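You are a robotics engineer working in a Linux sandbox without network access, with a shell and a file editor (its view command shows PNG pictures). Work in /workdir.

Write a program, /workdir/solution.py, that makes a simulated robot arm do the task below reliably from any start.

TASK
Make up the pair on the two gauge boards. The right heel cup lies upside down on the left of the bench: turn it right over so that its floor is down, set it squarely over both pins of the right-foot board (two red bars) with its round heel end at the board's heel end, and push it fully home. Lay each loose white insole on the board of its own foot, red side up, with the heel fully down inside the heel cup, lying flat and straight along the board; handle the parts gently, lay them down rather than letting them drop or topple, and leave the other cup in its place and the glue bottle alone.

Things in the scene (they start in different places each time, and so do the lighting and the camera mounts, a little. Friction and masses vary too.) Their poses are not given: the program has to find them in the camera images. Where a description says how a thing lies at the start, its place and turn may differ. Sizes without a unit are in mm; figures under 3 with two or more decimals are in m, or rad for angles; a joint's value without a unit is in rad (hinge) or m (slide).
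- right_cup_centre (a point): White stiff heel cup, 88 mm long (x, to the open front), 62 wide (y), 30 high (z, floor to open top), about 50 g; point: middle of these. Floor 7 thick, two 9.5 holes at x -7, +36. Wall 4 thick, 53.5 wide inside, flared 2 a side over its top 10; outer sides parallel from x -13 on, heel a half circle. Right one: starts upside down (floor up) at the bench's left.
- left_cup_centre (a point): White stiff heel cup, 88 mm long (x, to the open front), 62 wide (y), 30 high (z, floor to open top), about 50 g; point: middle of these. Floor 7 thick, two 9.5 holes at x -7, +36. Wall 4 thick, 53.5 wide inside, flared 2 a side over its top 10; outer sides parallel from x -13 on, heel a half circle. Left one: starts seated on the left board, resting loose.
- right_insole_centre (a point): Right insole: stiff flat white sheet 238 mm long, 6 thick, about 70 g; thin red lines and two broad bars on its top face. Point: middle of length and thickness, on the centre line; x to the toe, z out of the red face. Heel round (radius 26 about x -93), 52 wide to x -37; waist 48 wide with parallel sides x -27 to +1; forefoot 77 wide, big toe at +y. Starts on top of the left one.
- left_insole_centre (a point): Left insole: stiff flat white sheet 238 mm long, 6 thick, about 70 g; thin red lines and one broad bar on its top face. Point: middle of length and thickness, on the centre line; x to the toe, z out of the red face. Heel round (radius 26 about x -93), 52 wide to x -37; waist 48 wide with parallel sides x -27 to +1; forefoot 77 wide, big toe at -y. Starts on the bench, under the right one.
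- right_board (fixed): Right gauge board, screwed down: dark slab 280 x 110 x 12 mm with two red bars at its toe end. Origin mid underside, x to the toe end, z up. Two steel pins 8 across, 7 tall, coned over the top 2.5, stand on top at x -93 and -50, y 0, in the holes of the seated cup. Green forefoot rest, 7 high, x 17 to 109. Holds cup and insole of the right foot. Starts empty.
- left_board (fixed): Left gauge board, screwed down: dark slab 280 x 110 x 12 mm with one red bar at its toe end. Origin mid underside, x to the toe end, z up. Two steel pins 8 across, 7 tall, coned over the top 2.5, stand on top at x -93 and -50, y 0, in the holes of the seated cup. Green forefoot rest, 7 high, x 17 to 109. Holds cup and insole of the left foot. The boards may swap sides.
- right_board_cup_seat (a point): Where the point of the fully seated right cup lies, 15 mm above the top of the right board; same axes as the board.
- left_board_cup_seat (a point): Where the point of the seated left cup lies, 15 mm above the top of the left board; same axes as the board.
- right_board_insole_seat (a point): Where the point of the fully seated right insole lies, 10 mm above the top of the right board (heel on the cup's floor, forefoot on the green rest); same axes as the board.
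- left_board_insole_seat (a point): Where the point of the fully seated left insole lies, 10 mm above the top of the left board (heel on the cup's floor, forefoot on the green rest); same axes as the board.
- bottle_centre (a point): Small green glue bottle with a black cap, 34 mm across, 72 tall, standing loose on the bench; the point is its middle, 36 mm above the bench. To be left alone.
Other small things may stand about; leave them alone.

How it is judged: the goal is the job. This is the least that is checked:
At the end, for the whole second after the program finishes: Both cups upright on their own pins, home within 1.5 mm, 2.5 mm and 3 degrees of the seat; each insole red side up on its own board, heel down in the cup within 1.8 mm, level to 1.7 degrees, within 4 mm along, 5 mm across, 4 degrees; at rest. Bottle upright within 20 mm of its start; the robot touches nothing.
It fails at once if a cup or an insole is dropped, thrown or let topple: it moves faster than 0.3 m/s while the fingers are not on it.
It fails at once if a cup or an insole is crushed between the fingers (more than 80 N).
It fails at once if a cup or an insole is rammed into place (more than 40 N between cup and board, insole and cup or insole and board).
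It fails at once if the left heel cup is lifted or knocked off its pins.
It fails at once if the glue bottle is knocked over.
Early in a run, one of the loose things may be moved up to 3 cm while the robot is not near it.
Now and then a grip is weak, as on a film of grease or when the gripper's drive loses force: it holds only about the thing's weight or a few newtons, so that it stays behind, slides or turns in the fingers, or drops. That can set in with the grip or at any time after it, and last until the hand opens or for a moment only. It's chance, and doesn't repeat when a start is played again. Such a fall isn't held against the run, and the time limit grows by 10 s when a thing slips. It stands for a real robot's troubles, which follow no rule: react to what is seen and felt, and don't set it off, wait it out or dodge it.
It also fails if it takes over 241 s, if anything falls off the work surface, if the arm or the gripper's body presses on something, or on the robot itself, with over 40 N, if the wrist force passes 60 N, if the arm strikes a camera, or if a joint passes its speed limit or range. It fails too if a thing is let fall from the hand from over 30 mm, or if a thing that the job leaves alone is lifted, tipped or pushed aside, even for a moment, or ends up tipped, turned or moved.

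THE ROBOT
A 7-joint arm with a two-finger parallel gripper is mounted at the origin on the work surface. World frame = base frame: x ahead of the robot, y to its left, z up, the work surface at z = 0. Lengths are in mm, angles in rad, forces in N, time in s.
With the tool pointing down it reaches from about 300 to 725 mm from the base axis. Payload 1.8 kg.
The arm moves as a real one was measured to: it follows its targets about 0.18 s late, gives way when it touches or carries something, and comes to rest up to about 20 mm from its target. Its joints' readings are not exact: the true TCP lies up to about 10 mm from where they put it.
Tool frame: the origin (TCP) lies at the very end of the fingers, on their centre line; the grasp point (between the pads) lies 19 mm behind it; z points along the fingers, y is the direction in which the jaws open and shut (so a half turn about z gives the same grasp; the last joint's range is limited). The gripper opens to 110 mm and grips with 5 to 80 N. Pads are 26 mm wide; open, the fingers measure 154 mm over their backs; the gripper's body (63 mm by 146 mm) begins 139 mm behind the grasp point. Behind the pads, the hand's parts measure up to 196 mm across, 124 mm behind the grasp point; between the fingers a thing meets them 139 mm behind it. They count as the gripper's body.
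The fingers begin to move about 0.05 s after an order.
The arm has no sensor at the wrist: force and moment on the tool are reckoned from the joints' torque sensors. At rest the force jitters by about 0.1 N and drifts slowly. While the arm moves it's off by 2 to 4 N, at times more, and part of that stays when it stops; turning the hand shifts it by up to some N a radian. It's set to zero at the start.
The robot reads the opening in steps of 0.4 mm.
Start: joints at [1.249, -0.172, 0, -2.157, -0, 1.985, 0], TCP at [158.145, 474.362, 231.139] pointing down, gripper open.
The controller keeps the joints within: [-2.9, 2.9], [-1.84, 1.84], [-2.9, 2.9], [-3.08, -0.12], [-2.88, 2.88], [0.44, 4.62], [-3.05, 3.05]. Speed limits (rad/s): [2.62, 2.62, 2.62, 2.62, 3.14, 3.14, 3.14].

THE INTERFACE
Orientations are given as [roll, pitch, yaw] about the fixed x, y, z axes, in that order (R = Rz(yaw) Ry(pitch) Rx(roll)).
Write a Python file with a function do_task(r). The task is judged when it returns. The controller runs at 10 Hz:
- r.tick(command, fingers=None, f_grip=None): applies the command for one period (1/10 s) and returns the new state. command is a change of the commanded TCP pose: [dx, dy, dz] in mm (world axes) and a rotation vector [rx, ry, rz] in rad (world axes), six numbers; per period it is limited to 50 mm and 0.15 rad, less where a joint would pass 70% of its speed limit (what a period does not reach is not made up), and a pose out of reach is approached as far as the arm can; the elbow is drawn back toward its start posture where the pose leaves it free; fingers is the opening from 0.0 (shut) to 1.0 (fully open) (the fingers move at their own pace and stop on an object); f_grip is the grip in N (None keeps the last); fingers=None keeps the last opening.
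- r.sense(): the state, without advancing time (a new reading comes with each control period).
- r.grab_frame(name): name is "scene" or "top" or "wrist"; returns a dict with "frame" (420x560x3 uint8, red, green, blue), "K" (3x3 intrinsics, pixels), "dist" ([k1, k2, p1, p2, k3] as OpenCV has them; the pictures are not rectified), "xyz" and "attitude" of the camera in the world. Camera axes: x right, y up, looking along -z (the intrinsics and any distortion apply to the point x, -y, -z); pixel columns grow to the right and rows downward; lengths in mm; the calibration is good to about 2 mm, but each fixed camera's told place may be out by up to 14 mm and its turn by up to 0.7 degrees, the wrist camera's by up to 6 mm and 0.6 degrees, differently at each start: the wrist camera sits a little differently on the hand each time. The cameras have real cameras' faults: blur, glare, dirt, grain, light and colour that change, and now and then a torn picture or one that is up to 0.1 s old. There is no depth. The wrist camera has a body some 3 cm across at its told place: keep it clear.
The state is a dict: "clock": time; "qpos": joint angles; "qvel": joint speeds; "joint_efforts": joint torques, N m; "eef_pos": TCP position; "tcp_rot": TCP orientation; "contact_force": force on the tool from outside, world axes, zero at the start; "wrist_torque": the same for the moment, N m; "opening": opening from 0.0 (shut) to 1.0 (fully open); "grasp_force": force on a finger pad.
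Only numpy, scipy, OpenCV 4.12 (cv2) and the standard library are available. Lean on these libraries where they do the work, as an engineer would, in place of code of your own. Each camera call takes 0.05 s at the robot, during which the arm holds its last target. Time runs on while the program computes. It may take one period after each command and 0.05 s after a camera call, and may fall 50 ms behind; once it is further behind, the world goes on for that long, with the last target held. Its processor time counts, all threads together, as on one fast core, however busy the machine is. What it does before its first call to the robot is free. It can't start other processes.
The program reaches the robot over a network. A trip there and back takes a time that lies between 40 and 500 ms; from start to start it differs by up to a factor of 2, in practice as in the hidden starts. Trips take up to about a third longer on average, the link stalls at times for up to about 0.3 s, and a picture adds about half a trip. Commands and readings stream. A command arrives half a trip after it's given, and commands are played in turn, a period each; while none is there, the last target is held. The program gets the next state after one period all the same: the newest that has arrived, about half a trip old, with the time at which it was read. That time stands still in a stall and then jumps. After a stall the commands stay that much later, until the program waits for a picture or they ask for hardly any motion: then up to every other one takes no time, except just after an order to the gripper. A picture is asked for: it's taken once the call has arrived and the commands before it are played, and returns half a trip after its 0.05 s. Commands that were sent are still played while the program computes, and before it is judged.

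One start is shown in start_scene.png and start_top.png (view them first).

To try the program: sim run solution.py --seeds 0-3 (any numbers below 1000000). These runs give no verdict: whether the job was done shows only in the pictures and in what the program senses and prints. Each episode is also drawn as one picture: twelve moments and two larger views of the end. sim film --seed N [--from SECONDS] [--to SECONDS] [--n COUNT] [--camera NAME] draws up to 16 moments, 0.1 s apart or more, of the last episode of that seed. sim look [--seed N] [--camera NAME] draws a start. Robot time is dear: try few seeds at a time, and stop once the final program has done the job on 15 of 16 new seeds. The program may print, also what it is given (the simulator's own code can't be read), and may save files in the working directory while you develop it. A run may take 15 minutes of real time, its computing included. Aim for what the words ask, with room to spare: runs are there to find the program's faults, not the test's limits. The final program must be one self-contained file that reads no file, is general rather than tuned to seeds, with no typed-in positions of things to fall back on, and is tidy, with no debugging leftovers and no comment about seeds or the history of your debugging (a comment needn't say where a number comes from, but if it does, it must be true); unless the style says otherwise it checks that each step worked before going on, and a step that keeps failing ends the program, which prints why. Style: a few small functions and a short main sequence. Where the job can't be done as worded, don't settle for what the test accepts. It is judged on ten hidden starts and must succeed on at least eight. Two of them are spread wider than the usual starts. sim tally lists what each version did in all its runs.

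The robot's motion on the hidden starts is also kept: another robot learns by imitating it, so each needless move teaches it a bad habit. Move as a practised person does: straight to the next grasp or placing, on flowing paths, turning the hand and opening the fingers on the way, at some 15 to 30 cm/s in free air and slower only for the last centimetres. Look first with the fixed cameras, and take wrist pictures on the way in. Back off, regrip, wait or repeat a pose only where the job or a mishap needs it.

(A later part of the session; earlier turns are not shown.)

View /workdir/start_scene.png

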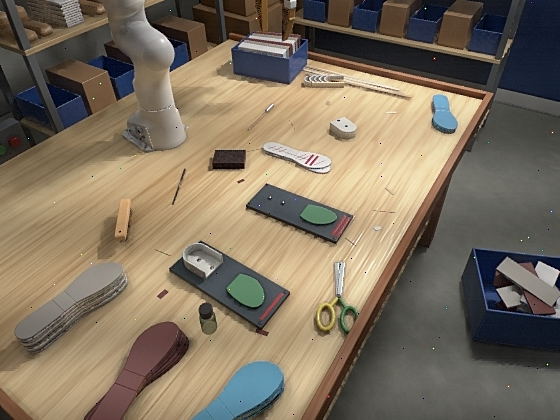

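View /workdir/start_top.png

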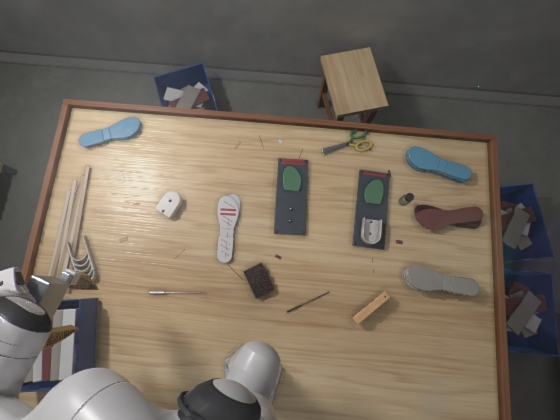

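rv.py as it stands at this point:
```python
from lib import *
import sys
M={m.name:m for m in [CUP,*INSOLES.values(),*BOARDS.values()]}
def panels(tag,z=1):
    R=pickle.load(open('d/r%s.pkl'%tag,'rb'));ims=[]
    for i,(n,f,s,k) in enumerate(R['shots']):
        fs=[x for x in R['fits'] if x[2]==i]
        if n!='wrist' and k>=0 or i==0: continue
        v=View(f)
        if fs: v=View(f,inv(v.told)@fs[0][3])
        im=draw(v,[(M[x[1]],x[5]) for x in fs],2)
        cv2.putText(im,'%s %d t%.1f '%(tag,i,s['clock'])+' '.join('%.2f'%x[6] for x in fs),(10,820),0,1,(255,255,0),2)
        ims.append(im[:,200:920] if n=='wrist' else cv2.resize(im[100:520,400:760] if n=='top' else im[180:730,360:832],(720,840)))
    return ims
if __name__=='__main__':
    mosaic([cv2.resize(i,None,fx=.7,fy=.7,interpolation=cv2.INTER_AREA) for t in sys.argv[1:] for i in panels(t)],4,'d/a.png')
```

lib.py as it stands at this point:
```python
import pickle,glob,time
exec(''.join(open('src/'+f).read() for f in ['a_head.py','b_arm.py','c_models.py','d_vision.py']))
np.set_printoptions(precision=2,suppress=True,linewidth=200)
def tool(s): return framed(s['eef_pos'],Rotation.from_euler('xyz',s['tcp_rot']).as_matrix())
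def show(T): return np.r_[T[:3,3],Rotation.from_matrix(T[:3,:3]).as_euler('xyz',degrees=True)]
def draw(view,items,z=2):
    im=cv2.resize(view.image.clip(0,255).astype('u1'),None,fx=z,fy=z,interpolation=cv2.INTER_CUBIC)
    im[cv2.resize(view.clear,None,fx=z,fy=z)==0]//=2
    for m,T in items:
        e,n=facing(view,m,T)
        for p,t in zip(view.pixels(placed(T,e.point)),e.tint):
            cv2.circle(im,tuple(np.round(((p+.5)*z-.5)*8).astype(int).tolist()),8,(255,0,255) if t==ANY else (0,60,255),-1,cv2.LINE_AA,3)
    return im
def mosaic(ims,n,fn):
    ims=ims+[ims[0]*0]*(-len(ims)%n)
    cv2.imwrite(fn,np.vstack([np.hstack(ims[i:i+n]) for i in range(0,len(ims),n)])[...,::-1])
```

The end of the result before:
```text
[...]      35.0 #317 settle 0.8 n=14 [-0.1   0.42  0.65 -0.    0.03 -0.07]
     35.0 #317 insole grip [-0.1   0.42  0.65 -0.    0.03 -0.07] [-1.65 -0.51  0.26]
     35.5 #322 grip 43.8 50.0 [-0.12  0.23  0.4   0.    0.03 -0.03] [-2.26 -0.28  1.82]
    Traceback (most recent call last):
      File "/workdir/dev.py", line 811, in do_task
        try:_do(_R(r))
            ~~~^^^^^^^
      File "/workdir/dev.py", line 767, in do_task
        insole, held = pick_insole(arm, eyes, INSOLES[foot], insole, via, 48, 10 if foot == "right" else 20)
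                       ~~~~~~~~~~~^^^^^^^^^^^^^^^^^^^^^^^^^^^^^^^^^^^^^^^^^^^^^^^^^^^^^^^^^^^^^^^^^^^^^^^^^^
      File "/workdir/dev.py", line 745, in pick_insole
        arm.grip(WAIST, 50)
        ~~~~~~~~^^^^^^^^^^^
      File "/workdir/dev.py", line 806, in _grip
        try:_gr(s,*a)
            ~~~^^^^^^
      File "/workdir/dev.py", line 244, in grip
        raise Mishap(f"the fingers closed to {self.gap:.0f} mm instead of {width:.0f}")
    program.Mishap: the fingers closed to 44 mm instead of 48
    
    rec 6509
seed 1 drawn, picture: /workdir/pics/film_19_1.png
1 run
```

```bash
cd /workdir; python3 rv.py 6509; cat > tk.py <<'E'
from lib import *
import sys
R=pickle.load(open('d/r%s.pkl'%sys.argv[1],'rb'))
for i in range(int(sys.argv[2]),min(len(R['ticks']),int(sys.argv[3]))):
    c,G,s,f=R['ticks'][i];e=between(G,tool(s))
    print(i,'%.2f'%s['clock'],G[:3,3].round(1),'err',e[:3].round(1),np.degrees(e[3:]).round(1),'cmd',c[:3].round(1),'F',s['contact_force'].round(1),'%.1f %.0f'%(s['opening']*110,s['grasp_force']))
E
python3 tk.py 6509 215 330
```

View /workdir/d/a.png

```text
215 24.03 [465.2  18.5  57.1] err [-0.8  5.   3. ] [ 0.7  0.7 -0.5] cmd [-3.5 -0.3 -0.9] F [-3.8  0.8 -2.2] 60.3 40
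216 24.14 [465.2  18.5  57.1] err [-0.7  4.2  3. ] [ 0.5  0.7 -0.3] cmd [-2.2  1.1 -0.9] F [-4.5  0.8 -2. ] 60.3 40
217 24.54 [465.2  18.5  57.1] err [-0.2  3.3  3.4] [ 0.4  0.5 -0.2] cmd [ 6.8 -3.  -1.6] F [-4.5  1.2 -1.6] 60.3 40
218 24.65 [466.4  17.6  55.9] err [-1.5  4.3  4.6] [ 0.4  0.5 -0.1] cmd [ 5.7 -3.9 -5. ] F [-4.4  1.4 -1.5] 60.3 40
219 24.74 [469.4  15.1  52.7] err [-4.1  6.4  7.6] [0.2 0.3 0. ] cmd [ 5.4 -4.4 -5.6] F [-4.5  1.4 -1.1] 60.3 40
220 24.85 [473.5  11.7  48.4] err [-7.   7.6 10.5] [-0.   0.1  0.2] cmd [ 4.8 -4.4 -5.2] F [-4.6  0.7 -0.6] 60.3 40
221 24.94 [478.    8.   43.8] err [-8.8  7.9 12.9] [-0.2 -0.   0.4] cmd [ 3.3 -0.9 -3.9] F [-4.   2.  -1.3] 60.3 40
222 25.04 [482.1   4.6  39.5] err [-8.3  5.7 13.3] [-0.3 -0.1  0.3] cmd [ 1.6 -1.7 -2. ] F [-3.9  1.  -1. ] 60.3 40
223 25.14 [485.1   2.1  36.3] err [-6.5  1.6 11.5] [-0.3 -0.   0.2] cmd [-1.   1.   0.5] F [-3.6  0.8 -0.4] 60.3 40
224 25.24 [486.3   1.1  35.1] err [-3.6 -1.8  7.4] [-0.1  0.2 -0.1] cmd [-1.4  1.9  1. ] F [-3.9  1.1 -0.8] 60.3 40
225 25.34 [486.3   1.1  35.1] err [-1.3 -3.3  3. ] [ 0.1  0.4 -0.3] cmd [ 0.1  2.7 -0.2] F [-3.7  0.7 -1.3] 60.3 40
226 25.43 [486.3   1.1  35.1] err [-0.7 -2.5  0.6] [ 0.1  0.5 -0.2] cmd [ 0.2  0.7 -0.2] F [-4.2  0.1  0.1] 60.3 40
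227 25.53 [486.3   1.1  35.1] err [-0.1 -0.5  0.7] [0.1 0.4 0. ] cmd [-0.2  0.3  0. ] F [-3.6  0.3 -1.6] 60.3 40
228 25.65 [486.3   1.1  35.1] err [-0.1  2.3  0.7] [0.  0.4 0.4] cmd [-4.  -0.  -0.7] F [-3.7  0.4 -1.6] 60.3 40
229 25.74 [486.3   1.1  35.1] err [-0.   3.5  0.8] [0.  0.3 0.5] cmd [-1.8 -3.7 -0.2] F [-3.   0.5 -1.2] 60.3 40
230 25.84 [486.3   1.1  35.1] err [0.2 3.6 0.9] [0.  0.3 0.5] cmd [-0.9 -0.4 -0. ] F [-3.   1.  -1.5] 60.3 40
231 25.94 [486.3   1.1  35.1] err [0.4 3.2 1.1] [0.  0.2 0.5] cmd [-0.2 -0.3 -0.3] F [-2.9  1.2 -1.3] 60.3 40
232 26.04 [486.3   1.1  35.1] err [0.  1.8 0.9] [0.  0.2 0.3] cmd [-0.1 -0.3 -0.2] F [-2.8 -0.1 -1.4] 60.3 40
233 26.15 [486.3   1.1  35.1] err [-0.8  0.5  0.4] [0.1 0.2 0.1] cmd [ 0.  -2.7 -0.1] F [-4.2  0.4 -1.9] 60.3 40
234 26.25 [486.3   1.1  35.1] err [-1.4  0.   0.1] [0.  0.2 0.1] cmd [4.6 2.2 0.7] F [-3.5  1.  -2.1] 60.3 40
235 26.33 [486.3   1.1  35.1] err [-1.6 -0.1 -0. ] [0.  0.1 0.1] cmd [2.3 1.  0.4] F [-3.2  1.  -1.8] 60.3 40
236 26.45 [486.3   1.1  35.1] err [-1.5  0.   0.1] [0.  0.1 0.1] cmd [0.7 0.6 0.1] F [-3.5  0.4 -1.8] 60.3 40
237 26.54 [486.3   1.1  35.1] err [-1.5  0.8  0.1] [-0.   0.1  0.2] cmd [0.3 0.1 0. ] F [-3.3  0.  -2.3] 60.3 40
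238 26.63 [486.3   1.1  35.1] err [-1.4  1.6  0.1] [-0.1  0.1  0.3] cmd [ 0.2 -0.9 -0. ] F [-3.7  0.4 -1.7] 60.3 40
239 26.72 [486.3   1.1  35.1] err [-1.2  2.1  0.2] [-0.1  0.1  0.4] cmd [ 0.2 -0.7 -0. ] F [-3.6  0.4 -1.5] 60.3 40
240 26.80 [486.3   1.1  35.1] err [-0.9  2.2  0.4] [-0.1  0.   0.4] cmd [ 0.1 -0.4 -0. ] F [-3.7 -0.2 -1.2] 60.3 40
241 26.93 [486.3   1.1  35.1] err [-0.6  1.9  0.7] [-0.1  0.   0.4] cmd [ 0.1 -0.3 -0.1] F [-3.6  0.  -1.7] 60.3 40
242 27.03 [486.3   1.1  35.1] err [-0.4  1.8  0.8] [-0.1 -0.   0.4] cmd [ 0.  -0.2 -0.1] F [-3.7  0.5 -1.7] 60.3 40
243 27.15 [486.3   1.1  35.1] err [-0.4  1.   0.8] [-0.1 -0.   0.3] cmd [ 0.  -0.2 -0.1] F [-3.7 -0.4 -2. ] 60.3 40
244 27.24 [486.3   1.1  35.1] err [-0.3  0.1  0.8] [-0.1 -0.   0.2] cmd [ 0.  -0.  -0.1] F [-3.7  0.2 -2. ] 60.3 40
245 27.34 [486.3   1.1  35.1] err [-0.3 -0.9  0.8] [-0.1 -0.   0.1] cmd [-0.1  3.9 -3.2] F [-3.6  0.4 -2. ] 60.3 40
246 27.44 [486.3   1.1  33.3] err [-0.3 -1.5  2.6] [-0.1 -0.  -0. ] cmd [-0.  -1.3 -1.7] F [-4.1  1.  -2. ] 60.3 40
247 27.54 [486.3   1.1  31.5] err [-0.3 -1.7  4.4] [-0.1 -0.  -0. ] cmd [-0.1  0.5 -1.6] F [-3.8  0.7 -2. ] 60.3 40
248 27.64 [486.3   1.1  29.7] err [-0.2 -1.7  5.7] [-0.1 -0.  -0.1] cmd [-0.2  0.8 -1.5] F [-4.2  0.8 -0.9] 60.3 40
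249 27.75 [486.3   1.1  27.9] err [ 0.8 -1.4  7.2] [-0.1 -0.2  0.1] cmd [-0.2  0.6 -1.4] F [-4.5  0.8  0.6] 60.3 40
250 27.84 [486.3   1.1  26.1] err [ 1.7 -0.7  8.7] [-0.2 -0.4  0.4] cmd [-0.4  0.2 -1.5] F [-4.5  1.   1.4] 60.3 40
251 27.94 [486.3   1.1  24.3] err [ 2.7 -0.1 10.4] [-0.3 -0.5  0.6] cmd [-0.1 -0.3 -1.6] F [-4.7  1.4  1.8] 60.6 40
252 28.05 [486.3   1.1  22.5] err [ 3.6  0.5 12.1] [-0.2 -0.7  0.7] cmd [-0.1 -0.5 -1.6] F [-4.1  0.7  2.7] 60.6 40
253 28.13 [486.3   1.1  20.7] err [ 4.2  0.8 13.9] [-0.2 -0.7  0.7] cmd [-0.1  1.9 -1.6] F [-4.2  0.9  3.3] 60.6 40
254 28.23 [486.3   1.1  18.9] err [ 4.9  1.1 15.6] [-0.2 -0.9  0.7] cmd [-0.  -2.8 -1.8] F [-4.   0.9  3.4] 60.6 40
255 28.34 [486.3   1.1  17.1] err [ 5.7  1.3 17.4] [-0.2 -1.   0.7] cmd [-0.  -0.8 -1.8] F [-4.   0.4  4.6] 60.6 40
256 28.44 [486.3   1.1  15.3] err [ 6.6  1.8 19.1] [-0.2 -1.2  0.8] cmd [-0.  -0.3 -1.8] F [-4.8  0.2  5.9] 60.6 40
257 28.54 [486.3   1.1  13.5] err [ 7.5  1.9 20.9] [-0.2 -1.4  0.8] cmd [-0.  -0.1 -1.8] F [-5.5  0.6  6.5] 60.6 40
258 28.64 [486.3   1.1  11.7] err [ 8.5  1.8 22.6] [-0.2 -1.5  0.8] cmd [-0.  -0.1 -1.8] F [-5.5  1.1  7.3] 60.3 40
259 28.74 [486.3   1.1   9.9] err [ 9.6  1.8 24.4] [-0.2 -1.7  0.8] cmd [-0.  -0.1 -1.8] F [-5.6  1.5  7.7] 60.3 40
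260 28.85 [486.3   1.1   8.1] err [10.7  1.9 26.2] [-0.2 -2.   0.8] cmd [-0.  -0.1 -1.8] F [-6.1  1.5  8.8] 60.3 40
261 28.94 [497.    2.9  34.3] err [ 1.   0.1 -0. ] [-0.  -0.2  0. ] cmd [ 9.5  3.8 29.5] F [-5.5  2.   8.7] 60.3 40
262 29.04 [497.    2.9  34.3] err [ 2.1  0.2 -0.1] [-0.  -0.4  0. ] cmd [-0.6 -1.  -0.2] F [-5.6  2.6 10.6] 60.3 40
263 29.13 [497.    2.9  34.3] err [3.3 0.4 0.4] [-0.  -0.6  0.1] cmd [-0.2 -0.2 -0. ] F [-4.5  2.2  3.5] 60.3 40
264 29.23 [497.    2.9  34.3] err [4.7 0.4 1.2] [-0.2 -0.6  0.5] cmd [-0.2 -0.1 -0. ] F [-3.4  1.2 -1.7] 60.3 40
265 29.34 [497.    2.9  34.3] err [ 4.8 -0.1  1.2] [-0.2 -0.6  0.5] cmd [-0.2 -0.  -0. ] F [-4.4  1.3 -1.4] 76.4 0
266 29.68 [497.    2.9  34.3] err [ 4.7 -0.1  1.1] [-0.2 -0.5  0.5] cmd [-9.6 -0.1 11.9] F [-4.   1.3 -1.1] 80.2 0
267 29.78 [497.    2.9  38.4] err [ 4.7 -0.1 -3. ] [-0.2 -0.5  0.5] cmd [-2.6 -2.  16.1] F [-4.   1.1 -1. ] 80.2 0
268 29.88 [497.    2.9  48.4] err [  2.7   0.3 -13.1] [-0.1 -0.1  0.2] cmd [-0.7  3.3 14.6] F [-3.7  0.3 -2.5] 80.2 0
269 29.98 [497.1   3.3  60.9] err [  0.1   0.7 -21.5] [ 0.2  0.5 -0.2] cmd [ 9.1  8.9 11.7] F [-4.5  1.  -2.7] 80.2 0
270 30.07 [498.6   9.   72.1] err [ -2.5  -4.5 -21.3] [ 0.5  0.2 -1.2] cmd [ 7.3 18.9  2.5] F [-4.3  0.2 -1.1] 80.2 0
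271 30.18 [501.9  20.8  78.5] err [ -6.  -14.  -11.2] [ 0.9 -0.8 -2.6] cmd [ 10.   21.4 -10.6] F [-4.4 -0.4 -2.2] 80.2 0
272 30.27 [506.5  37.7  78.4] err [ -8.9 -23.8   1.3] [ 1.3 -2.  -4. ] cmd [ 8.5 24.7 -3. ] F [-4.3 -0.9 -1.3] 80.2 0
273 30.38 [512.1  58.5  77.5] err [-10.1 -28.2  13.6] [ 1.3 -3.  -4.4] cmd [ 8.3 27.1 -1.9] F [-2.8  0.   0.6] 80.2 0
274 30.48 [518.5  82.   76.4] err [-11.5 -30.7  17.8] [ 1.2 -3.7 -4.4] cmd [ 8.1 27.3 -1.6] F [-4.1  0.5  0.3] 80.2 0
275 30.57 [525.4 107.1  75.3] err [-13.8 -34.9  17.8] [ 1.3 -4.2 -4.8] cmd [ 7.7 26.7 -1.4] F [-3.4 -1.  -1.5] 80.2 0
276 30.68 [532.3 132.7  74.1] err [-13.9 -32.3  16.4] [ 1.3 -4.  -4.8] cmd [ 6.9 25.1 -1.1] F [-3.3 -0.3 -0.9] 80.2 0
277 30.78 [539.1 157.6  73. ] err [-13.2 -29.6  15.3] [ 1.5 -3.8 -5. ] cmd [ 7.  19.  -0.9] F [-3.1 -0.9  0.2] 80.2 0
278 30.88 [545.4 180.7  71.9] err [-11.8 -25.1  14.6] [ 1.6 -3.4 -4.9] cmd [ 4.5 17.  -0.6] F [-3.3 -0.8 -0.5] 80.2 0
279 30.97 [550.9 200.8  71. ] err [-10.8 -24.3  14.1] [ 1.6 -3.4 -4.8] cmd [ 2.1 12.3 -0.2] F [-1.9 -0.8  0.1] 80.2 0
280 31.08 [555.2 216.8  70.3] err [ -6.5 -15.4  12.4] [ 0.9 -2.4 -3.2] cmd [-0.6  6.1  0.2] F [-1.7  0.6 -0.5] 80.2 0
281 31.18 [558.1 227.6  69.8] err [-3.6 -9.7 10.3] [ 0.7 -1.8 -2.4] cmd [-3.5 -1.4  0.6] F [-1.5  0.   0.4] 80.2 0
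282 31.28 [559.3 231.9  69.6] err [-0.1  0.6  7. ] [ 0.4 -0.6 -1. ] cmd [-4.4 -2.3  0.4] F [-1.5 -0.9  0.2] 80.2 0
283 31.38 [559.3 231.9  69.6] err [2.3 9.3 3.9] [0.2 0.4 0. ] cmd [ 5.3  2.6 -2.2] F [-0.2  0.5  0.1] 80.2 0
284 31.48 [559.3 231.9  69.6] err [ 3.1 11.8  1.5] [0.2 0.7 0.3] cmd [-6.6 -3.   2.7] F [-1.1  0.4  0.4] 77.4 0
285 31.58 [559.3 231.9  69.6] err [4.  9.1 0.8] [0.1 0.8 0.2] cmd [-1.6 -0.8  0.5] F [-2.4  0.2  1.2] 70.8 0
286 31.68 [559.3 231.9  69.6] err [5.1 6.  0.7] [0.1 0.8 0.1] cmd [-0.5 -0.3  0.1] F [-2.1  0.8 -0.3] 70.1 0
287 31.76 [559.3 231.9  69.6] err [4.8 4.  0.5] [0.1 0.8 0. ] cmd [-0.3 -0.2  0. ] F [-1.8  0.8 -0.5] 70.1 0
288 31.88 [559.3 231.9  69.6] err [2.7 2.4 0.8] [ 0.   0.9 -0.1] cmd [-0.3 -0.2 -0. ] F [-2.7  0.5 -0. ] 70.1 0
289 32.26 [559.3 231.9  69.6] err [-1.1  2.3  2.7] [-0.1  0.7 -0.1] cmd [ 3.5 -1.  -8.4] F [-1.6  0.1 -0.3] 70.1 0
290 32.35 [559.8 230.7  67.6] err [-1.7  3.3  4.6] [-0.1  0.7  0. ] cmd [ 2.8 -5.7 -8.2] F [-2.   0.4  0.2] 70.1 0
291 32.46 [561.  227.6  62.6] err [-2.5  5.3  8.7] [-0.1  0.6  0.1] cmd [ 2.3 -5.6 -8.5] F [-2.   1.   1.1] 70.1 0
292 32.55 [562.8 223.2  55.7] err [-3.7  7.3 13.4] [-0.1  0.6  0.3] cmd [ 2.1 -5.1 -8.3] F [-2.7  0.4  0.8] 70.1 0
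293 32.63 [564.7 218.4  47.9] err [-4.5  8.3 17.1] [-0.1  0.5  0.4] cmd [ 1.9 -4.1 -6.9] F [-1.8  0.3  1.1] 70.1 0
294 32.76 [566.5 213.7  40.6] err [-3.7  5.2 14.8] [-0.   0.4  0.3] cmd [ 1.3 -2.6 -8.2] F [-2.5  0.3  1.2] 70.1 0
295 32.84 [567.9 210.1  32.7] err [-3.4  3.8 15.1] [-0.   0.5  0.2] cmd [ 0.4 -0.5 -7.2] F [-1.6 -0.1  0.3] 70.1 0
296 32.95 [568.6 208.2  25.4] err [-2.2  0.7 12.8] [-0.   0.5  0.1] cmd [-0.6  2.5 -3.7] F [-2.  -0.1  1.1] 70.1 0
297 33.05 [568.7 208.1  20.3] err [-1.1 -1.7  9.7] [ 0.   0.5 -0.1] cmd [ 0.   0.6 -2.9] F [-2.1 -0.4  1.2] 70.1 0
298 33.16 [568.7 208.1  16.6] err [-0.7 -2.1  5.9] [ 0.1  0.5 -0.1] cmd [0.  0.6 0.8] F [-1.8 -0.6  0.5] 70.1 0
299 33.24 [568.7 208.1  15.6] err [-1.  -0.7  2.6] [ 0.1  0.5 -0. ] cmd [-0.   0.6 -0.3] F [-2.2 -0.1  0.8] 70.1 0
300 33.35 [568.7 208.1  14.9] err [-1.4  1.5  0.1] [0.1 0.4 0.2] cmd [ 0.1 -0.1 -2. ] F [-1.8 -0.3 -0. ] 70.1 0
301 33.45 [568.7 208.1  13.3] err [-1.5  2.9  1. ] [0.  0.4 0.3] cmd [ 0.4 -0.9 -1.3] F [-2.  -0.6 -0.1] 70.1 0
302 33.55 [568.7 208.1  12. ] err [-1.3  3.6  2.4] [-0.   0.3  0.4] cmd [ 0.3 -0.5  0.3] F [-2.3 -0.3  0.2] 70.1 0
303 33.65 [568.7 208.1  11.6] err [-0.9  3.6  2.6] [-0.   0.2  0.4] cmd [ 0.1 -0.3  0.3] F [-2.6 -0.6  0.1] 70.1 0
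304 33.75 [568.7 208.1  11.6] err [-0.6  3.   2.2] [-0.   0.1  0.3] cmd [ 0.1 -0.3 -0. ] F [-2.2 -0.3 -0.1] 70.1 0
305 33.84 [568.7 208.1  11.6] err [-0.4  2.2  1.9] [-0.   0.1  0.2] cmd [ 0.  -0.2 -0. ] F [-2.5  0.4 -0.1] 70.1 0
306 33.94 [568.7 208.1  11.6] err [-0.1  1.5  1.8] [-0.   0.1  0.1] cmd [-0.  -0.2  0.1] F [-2.4  0.1 -0.3] 70.1 0
307 34.05 [568.7 208.1  11.6] err [0.1 1.1 1.8] [-0.   0.1 -0. ] cmd [-0.  -0.1 -0. ] F [-1.8 -0.4 -0.3] 70.1 0
308 34.15 [568.7 208.1  11.6] err [0.2 1.  1.8] [-0.   0.1 -0.1] cmd [-0.1 -0.1 -0. ] F [-1.8 -0.  -0.3] 70.1 0
309 34.25 [568.7 208.1  11.6] err [0.2 1.  1.7] [-0.   0.1 -0.1] cmd [-0.  -0.1 -0.3] F [-1.8 -0.2 -0.1] 70.1 0
310 34.36 [568.7 208.1  11.6] err [0.2 0.9 1.7] [-0.   0.1 -0.2] cmd [-0.  -0.1 -0.3] F [-2.  -0.4  0.1] 70.1 0
311 34.45 [568.7 208.1  11.6] err [0.2 0.9 1.6] [-0.   0.1 -0.2] cmd [-0.  -0.1 -0.2] F [-2.1 -0.3  0.2] 70.1 0
312 34.56 [568.7 208.1  11.6] err [0.1 0.9 1.4] [-0.   0.  -0.2] cmd [-0.  -0.1 -0.2] F [-2.1 -0.3  0.4] 70.1 0
313 34.64 [568.7 208.1  11.6] err [0.1 0.8 1.2] [-0.   0.  -0.1] cmd [-0.  -0.1 -0.1] F [-1.8 -0.2  0.6] 70.1 0
314 34.74 [568.7 208.1  11.6] err [-0.   0.7  1. ] [-0.   0.  -0.1] cmd [-0.  -0.1 -0.1] F [-2.1 -0.2  0.1] 70.1 0
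315 34.85 [568.7 208.1  11.6] err [-0.1  0.5  0.8] [-0.   0.  -0.1] cmd [ 0.  -0.1 -0.1] F [-1.7 -0.3  0.2] 70.1 0
316 34.95 [568.7 208.1  11.6] err [-0.1  0.4  0.7] [-0.   0.  -0.1] cmd [ 0.  -0.  -0.1] F [-1.7 -0.5  0.3] 70.1 0
317 35.04 [568.7 208.1  11.6] err [-0.1  0.3  0.6] [-0.   0.  -0.1] cmd [-0.  -0.   0.1] F [-1.7 -0.3  0.3] 70.1 0
318 35.15 [568.7 208.1  11.6] err [-0.1  0.3  0.5] [-0.  0. -0.] cmd [-0.  -0.   0.1] F [-1.7 -0.1  0.6] 68.3 0
319 35.23 [568.7 208.1  11.6] err [-0.1  0.2  0.4] [-0.  0. -0.] cmd [-0.  -0.   0.1] F [-1.8 -0.1  0.6] 44.5 42
320 35.36 [568.7 208.1  11.6] err [-0.1  0.2  0.4] [ 0.  0. -0.] cmd [-0.  -0.   0.1] F [-2.  -0.3  1.4] 43.8 50
321 35.45 [568.7 208.1  11.6] err [-0.1  0.2  0.4] [ 0.  0. -0.] cmd [-0.  -0.   0.1] F [-2.3 -0.3  1.8] 43.8 50
```

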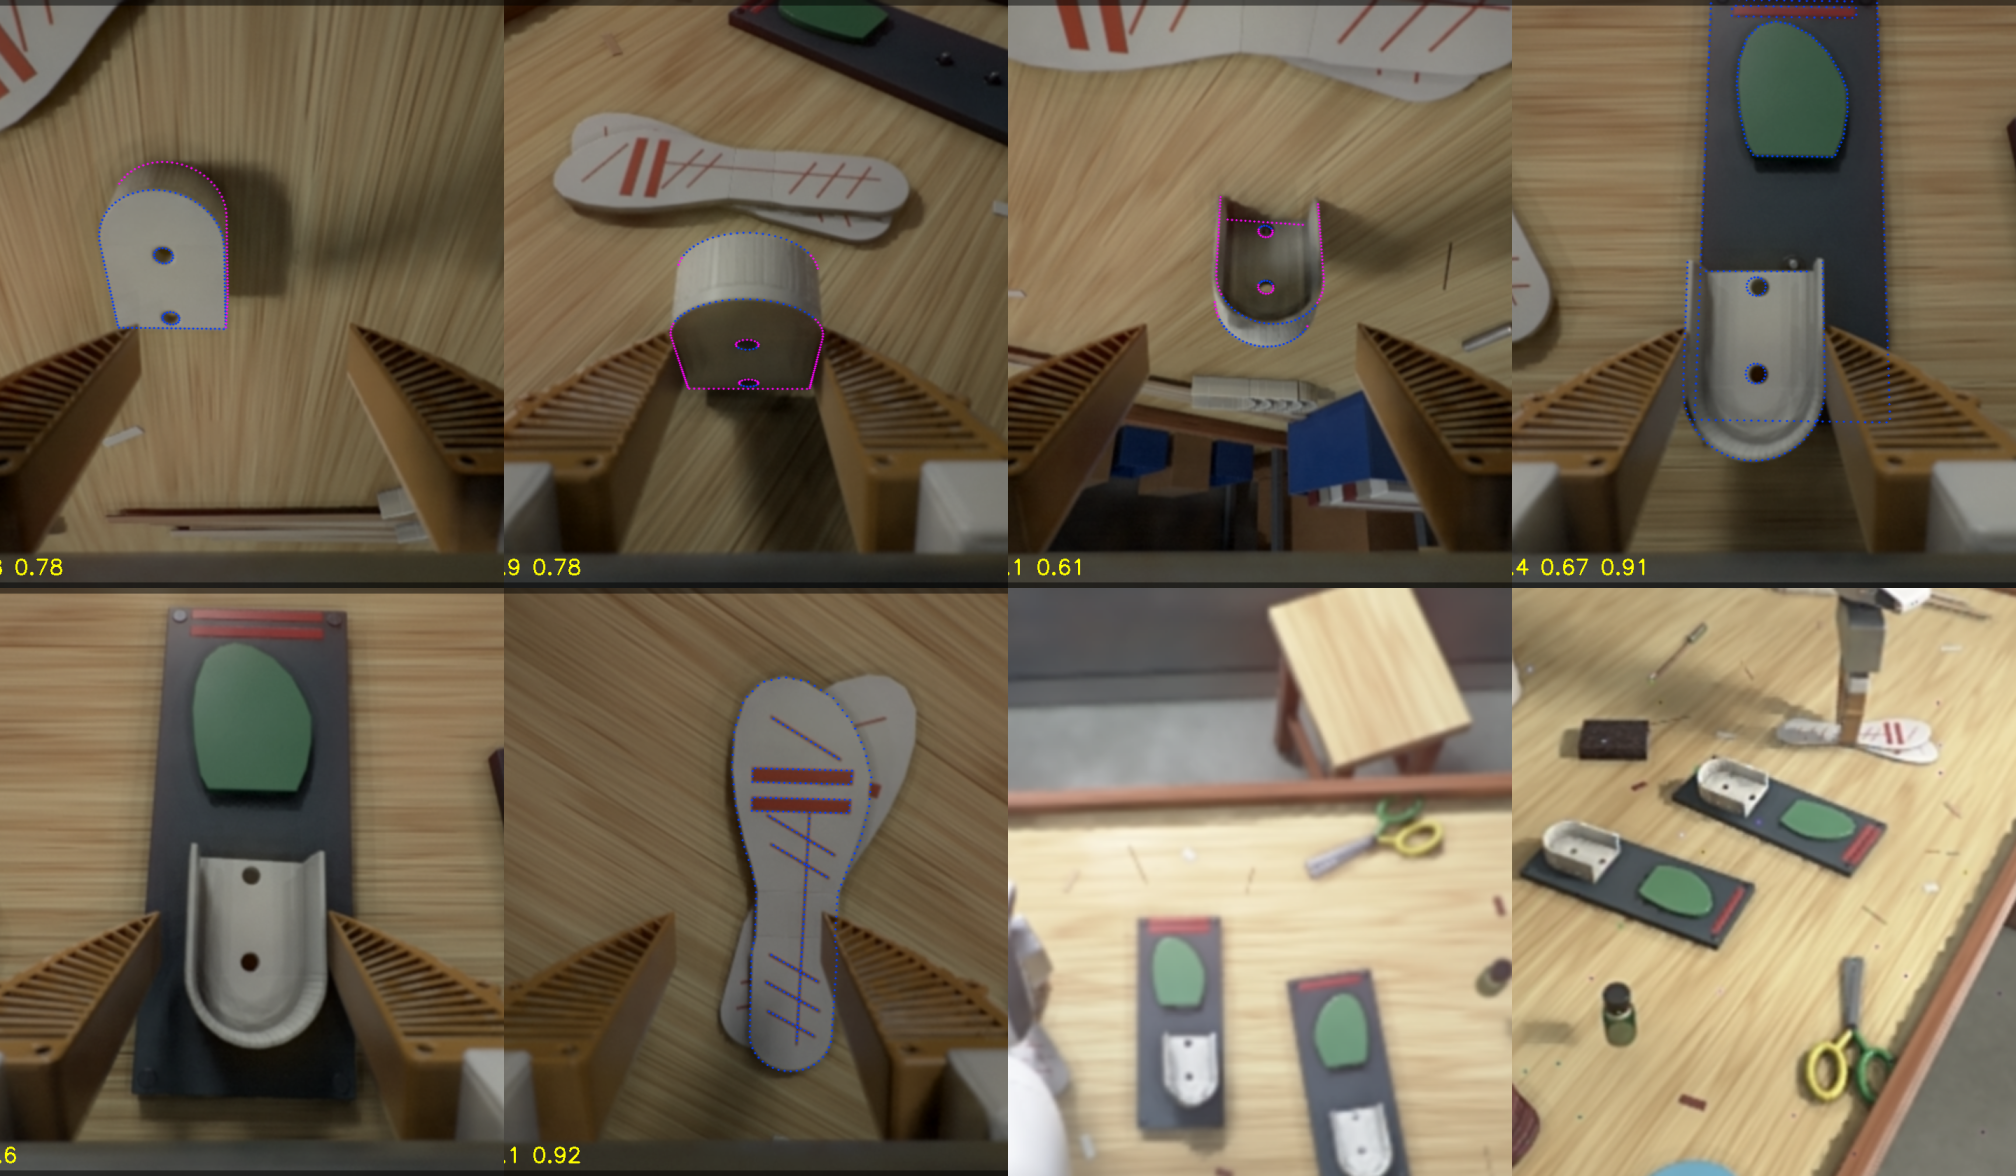

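```bash
cd /workdir; which gcc cc clang g++ tcc; python3 -c "import numba"; cat > t4.py <<'E'
from rv import *
R=pickle.load(open('d/r6509.pkl','rb'));F=R['fits']
for x in F: print(x[0],x[1],x[2],show(x[5]))
f0=R['shots'][0];Hc=inv(View(f0[1]).told)@tool(f0[2])
c=[x for x in F if x[0]=='in_hand'][1];b=[x for x in F if x[1]=='right board'][1]
v6=View(R['shots'][c[2]][1]);mount=inv(v6.told)@c[3];print('mount',show(mount))
v=View(R['shots'][c[2]+1][1],mount);H6,H7=v6.told@Hc,v.told@Hc
print('hand',show(H6),show(tool(R['shots'][c[2]][2])),show(H7))
T,q=fit(v,CUP,H7@inv(H6)@c[5],H7@inv(H6)@c[5],[4,4,4,3,3,3]);print('cup',show(T),q,show(H7@inv(H6)@c[5]))
v.hide(placed(T,CUP.edges.point))
B,q=pinpoint(v,BOARDS['right'],b[5],9,3);print('board',show(B),q)
B2,q=fit(v,BOARDS['right'],B,B,[8,8,8,5,5,5]);print('board free',show(B2),q)
print(show(inv(B@CUP_SEAT)@T))
v6=View(R['shots'][c[2]][1],mount)
mosaic([draw(v6,[(CUP,c[5]),(BOARDS['right'],b[5])],4)[:1450,750:1500],draw(v,[(CUP,T),(BOARDS['right'],B)],4)[:1450,750:1500]],2,'d/a.png')
E
python3 t4.py
```

View /workdir/d/a.png

```text
spot left board 2 [ 461.41 -190.44   -2.87    0.35    0.29    6.13]
spot right board 2 [546.44  16.89  -1.17  -0.02   0.12  -1.16]
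spot right insole 2 [560.19 232.46   9.07   0.04  -0.14  30.99]
spot heel cup 2 [ 513.65  378.42   15.39 -179.99   -0.04   91.15]
pinpoint heel cup 3 [554.2  348.18  20.38 179.79   0.17  90.22]
in_hand heel cup 4 [488.02 329.95  59.45  21.32  89.05 -34.39]
pinpoint heel cup 5 [484.55 324.16  42.48 173.91  89.66 111.92]
in_hand heel cup 6 [459.93  22.31  65.31   0.23  -1.32  -1.61]
pinpoint right board 6 [568.07  -1.53   3.76   0.54  -1.12  -2.16]
pinpoint right insole 8 [579.98 214.48  13.17   0.14  -0.29  29.51]
mount [ 4.03 -1.65 -0.48  0.13  0.03  0.04]
hand [ 464.82   22.03   60.34 -179.59  -24.23   -1.49] [ 465.1    21.94   60.56 -179.58  -24.3    -1.5 ] [ 501.72    2.88   35.39 -179.6   -26.54   -0.79]
cup [496.55  -1.51  41.11   8.96  -0.63  -1.14] 0.9695897710587623 [496.62   3.1   40.16   0.23  -3.63  -0.91]
board [567.65  -1.04   3.65   1.03  -1.06  -2.12] 0.7584406364777304
board free [567.65  -1.03   3.63   1.26  -1.09  -2.12] 0.7419903906810169
[15.67 -2.4  11.82  7.95  0.45  0.98]
which: no gcc in (/usr/local/sbin:/usr/local/bin:/usr/sbin:/usr/bin:/sbin:/bin)
which: no cc in (/usr/local/sbin:/usr/local/bin:/usr/sbin:/usr/bin:/sbin:/bin)
which: no clang in (/usr/local/sbin:/usr/local/bin:/usr/sbin:/usr/bin:/sbin:/bin)
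which: no g++ in (/usr/local/sbin:/usr/local/bin:/usr/sbin:/usr/bin:/sbin:/bin)
which: no tcc in (/usr/local/sbin:/usr/local/bin:/usr/sbin:/usr/bin:/sbin:/bin)
Traceback (most recent call last):
  File "<string>", line 1, in <module>
    import numba
ModuleNotFoundError: No module named 'numba'
```

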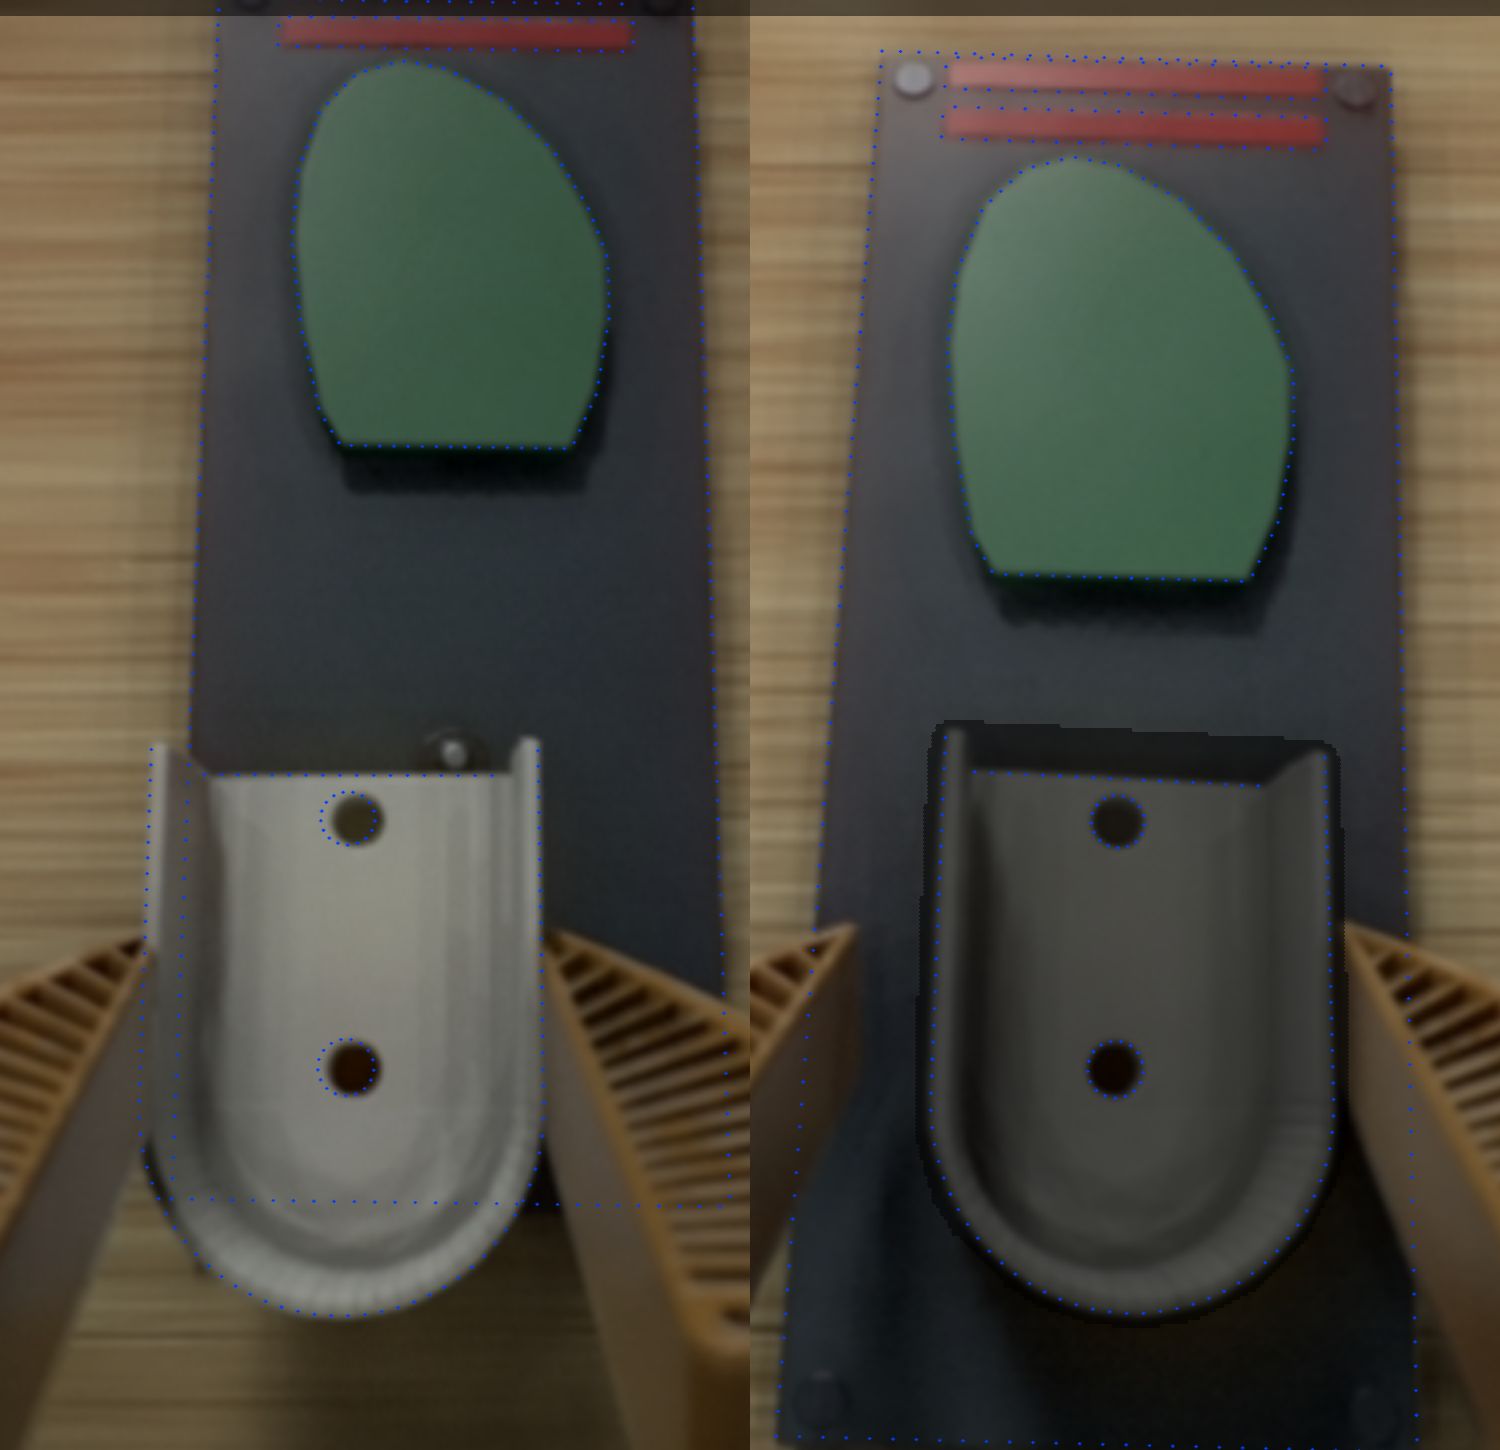

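```bash
cd /workdir; cat > t5.py <<'E'
from rv import *
P1=pickle.load(open('d/ex1.pkl','rb'))[1];P2=pickle.load(open('d/ex2.pkl','rb'))[1]
class A:
    def __init__(s,p): s.p=p;s.robot=s
    def grab_frame(s,n): return s.p[0]
    def sense(s): return s.p[1]
    hand=property(lambda s:tool(s.p[1]));gap=property(lambda s:s.p[1]['opening']*110)
a=A(P1[0]);E=Eyes(a);print(show(E.mount))
def look(p): a.p=p;return E.look()
if __name__=='__main__':
  for p in P1[1:]+P2:
    a.p=p;e=Eyes(a);print(show(e.mount),(inv(E.hand_in_camera)@e.mount@E.hand_in_camera)[:3,3],round(a.gap))
  ims=[]
  for p in [P2[2],P2[0],P1[7],P1[8],P1[9]]:
    v=look(p);B,q=pinpoint(v,BOARDS['left'],pose(664,13,3,-7),24,5)
    T,q2=pinpoint(v,CUP,B@CUP_SEAT,6,0);print(show(B),q,'cup',show(inv(B@CUP_SEAT)@T),q2);ims.append(draw(v,[(CUP,T),(BOARDS['left'],B)],4)[:1300,700:1400])
  for p in [P2[3],P2[4],P2[5],P1[10],P1[11]]:
    v=look(p);B,q=pinpoint(v,BOARDS['right'],pose(493,-275,3,3),24,5);print(show(B),q)
  for p in [P2[0],P2[1],P1[2],P1[4],P1[5],P1[6]]:
    v=look(p);B,q=pinpoint(v,INSOLES['right'],pose(632,216,10,-15),24,5);print(show(B),q)
  for p in P1[1:7]:
    v=look(p);B,q=pinpoint(v,CUP,pose(490,358,15,144,0,180),24,5);print(show(B),q)
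  mosaic([ims[i] for i in (0,3,4)],3,'d/a.png')
E
python3 t5.py
```

View /workdir/d/a.png

```text
[-3.21 -3.04 -0.34  0.1   0.45  0.25]
[-3.37 -0.09 -2.69  0.64  0.38 -0.04] [ 3.16 -1.81 -1.78] 94
[-3.69 -2.4   1.61  0.3   0.5   0.36] [ 3.13 -1.81  2.49] 94
[-3.58 -1.39  3.43  0.1   0.65  0.09] [ 0.97 -1.    3.79] 94
[-2.51 -3.59 -0.75  0.01  0.45  0.49] [ 3.71 -0.9   0.09] 77
[-2.54 -3.01 -0.53  0.22  0.34  0.33] [ 3.88 -1.31  0.44] 77
[-3.69 -2.73  0.66 -0.03  0.59  0.46] [ 2.39 -1.51  1.21] 110
[-3.32 -1.98 -1.63  0.25  0.49  0.59] [ 3.25 -1.56 -0.83] 110
[-3.48 -2.85  2.52  0.28  0.34  0.18] [ 3.3  -2.2   3.46] 48
[-3.18 -2.96 -0.52  0.31  0.39  0.2 ] [ 4.19 -1.69  0.56] 62
[-3.26 -2.14  0.61  0.3   0.42  0.34] [ 3.09 -1.68  1.46] 110
[-3.14 -2.85 -0.31  0.3   0.29  0.17] [ 4.   -2.05  0.72] 48
[-3.25 -1.94  1.27  0.35  0.21  0.44] [ 2.95 -2.58  2.12] 110
[-3.49 -2.49  0.43  0.29  0.48  0.27] [ 3.46 -1.67  1.36] 71
[-3.51 -2.14  0.84  0.36  0.5   0.32] [ 3.28 -1.6   1.76] 110
[-3.61 -2.08  0.83  0.41  0.43  0.32] [ 3.44 -1.98  1.81] 110
[-3.42 -2.7   0.32  0.27  0.38  0.36] [ 3.61 -2.02  1.27] 110
[-2.8  -2.89 -0.05  0.24  0.36  0.36] [ 3.74 -1.5   0.91] 110
[-3.49 -3.5   1.69  0.24  0.36  0.21] [ 3.96 -2.11  2.74] 33
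[ 2.03 -2.8   3.5  -0.01  0.19 -0.05] [1.9  2.81 4.03] 33
[665.29   8.7    3.84  -0.5   -0.83  -8.03] 0.8948527650775475 cup [ 0.65  0.16  4.13  0.41 -0.23  0.02] 0.813400011557265
[660.81  17.77  15.09  -0.19  -0.39  -8.39] 0.7318945276584355 cup [ 1.12 -5.49 -7.08 -0.32 -0.12 -0.03] 0.826027592127778
[665.5    5.95   5.42  -0.05  -0.76  -8.14] 0.8415133294506675 cup [-0.07  0.66  3.   -0.1   0.1   0.13] 0.9803796166222232
[664.55   7.58   4.71  -0.13  -0.83  -8.02] 0.8633606104012657 cup [ 0.18  0.35  3.18 -0.03  0.1   0.11] 0.9762199875500501
[662.71  12.17   4.97   0.46   0.02  -7.56] 0.8125630703688552 cup [-0.25 -0.16  4.76  0.1  -0.56 -0.05] 0.87075505163545
[ 492.46 -284.51    2.72   -1.1    -0.3     1.78] 0.875266209731065
[ 492.53 -282.96    2.57   -1.07   -0.35    1.83] 0.819850806458865
[ 490.46 -284.76    3.36   -0.25   -0.56    1.88] 0.8760177413907039
[ 491.96 -285.23    4.5    -1.3    -0.35    1.71] 0.919202447949745
[ 492.18 -283.97    5.07   -1.16   -0.53    1.83] 0.8938718578972669
[631.15 212.93  14.98   0.27  -0.56 -15.88] 0.9432163237960258
[630.4  213.78  14.4    0.2   -0.69 -15.77] 0.9306313095254758
[627.69 217.73  20.76   0.68  -1.66 -15.95] 0.7926553562785247
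[630.74 212.82  15.81   0.48  -0.57 -16.  ] 0.9279507778938212
[630.05 213.52  15.74   0.57  -0.54 -15.91] 0.9162557783317477
[631.4  212.55  16.15   0.34  -0.3  -16.05] 0.9475036345651514
[483.43 352.19  17.3  179.74  -0.22 143.99] 0.8853252801040888
[ 515.19  360.41   22.42 -179.99    0.02  149.66] 0.2526363710658686
[ 521.22  345.95   14.67 -179.3     0.14  151.  ] 0.571259954229346
[515.05 359.43  22.28 179.96   0.02 150.04] 0.23186595559258738
[516.36 358.58  21.66 179.9    0.04 150.09] 0.2829667077750959
[521.86 355.68  23.01 179.96   0.04 149.99] 0.3514647095114176
```

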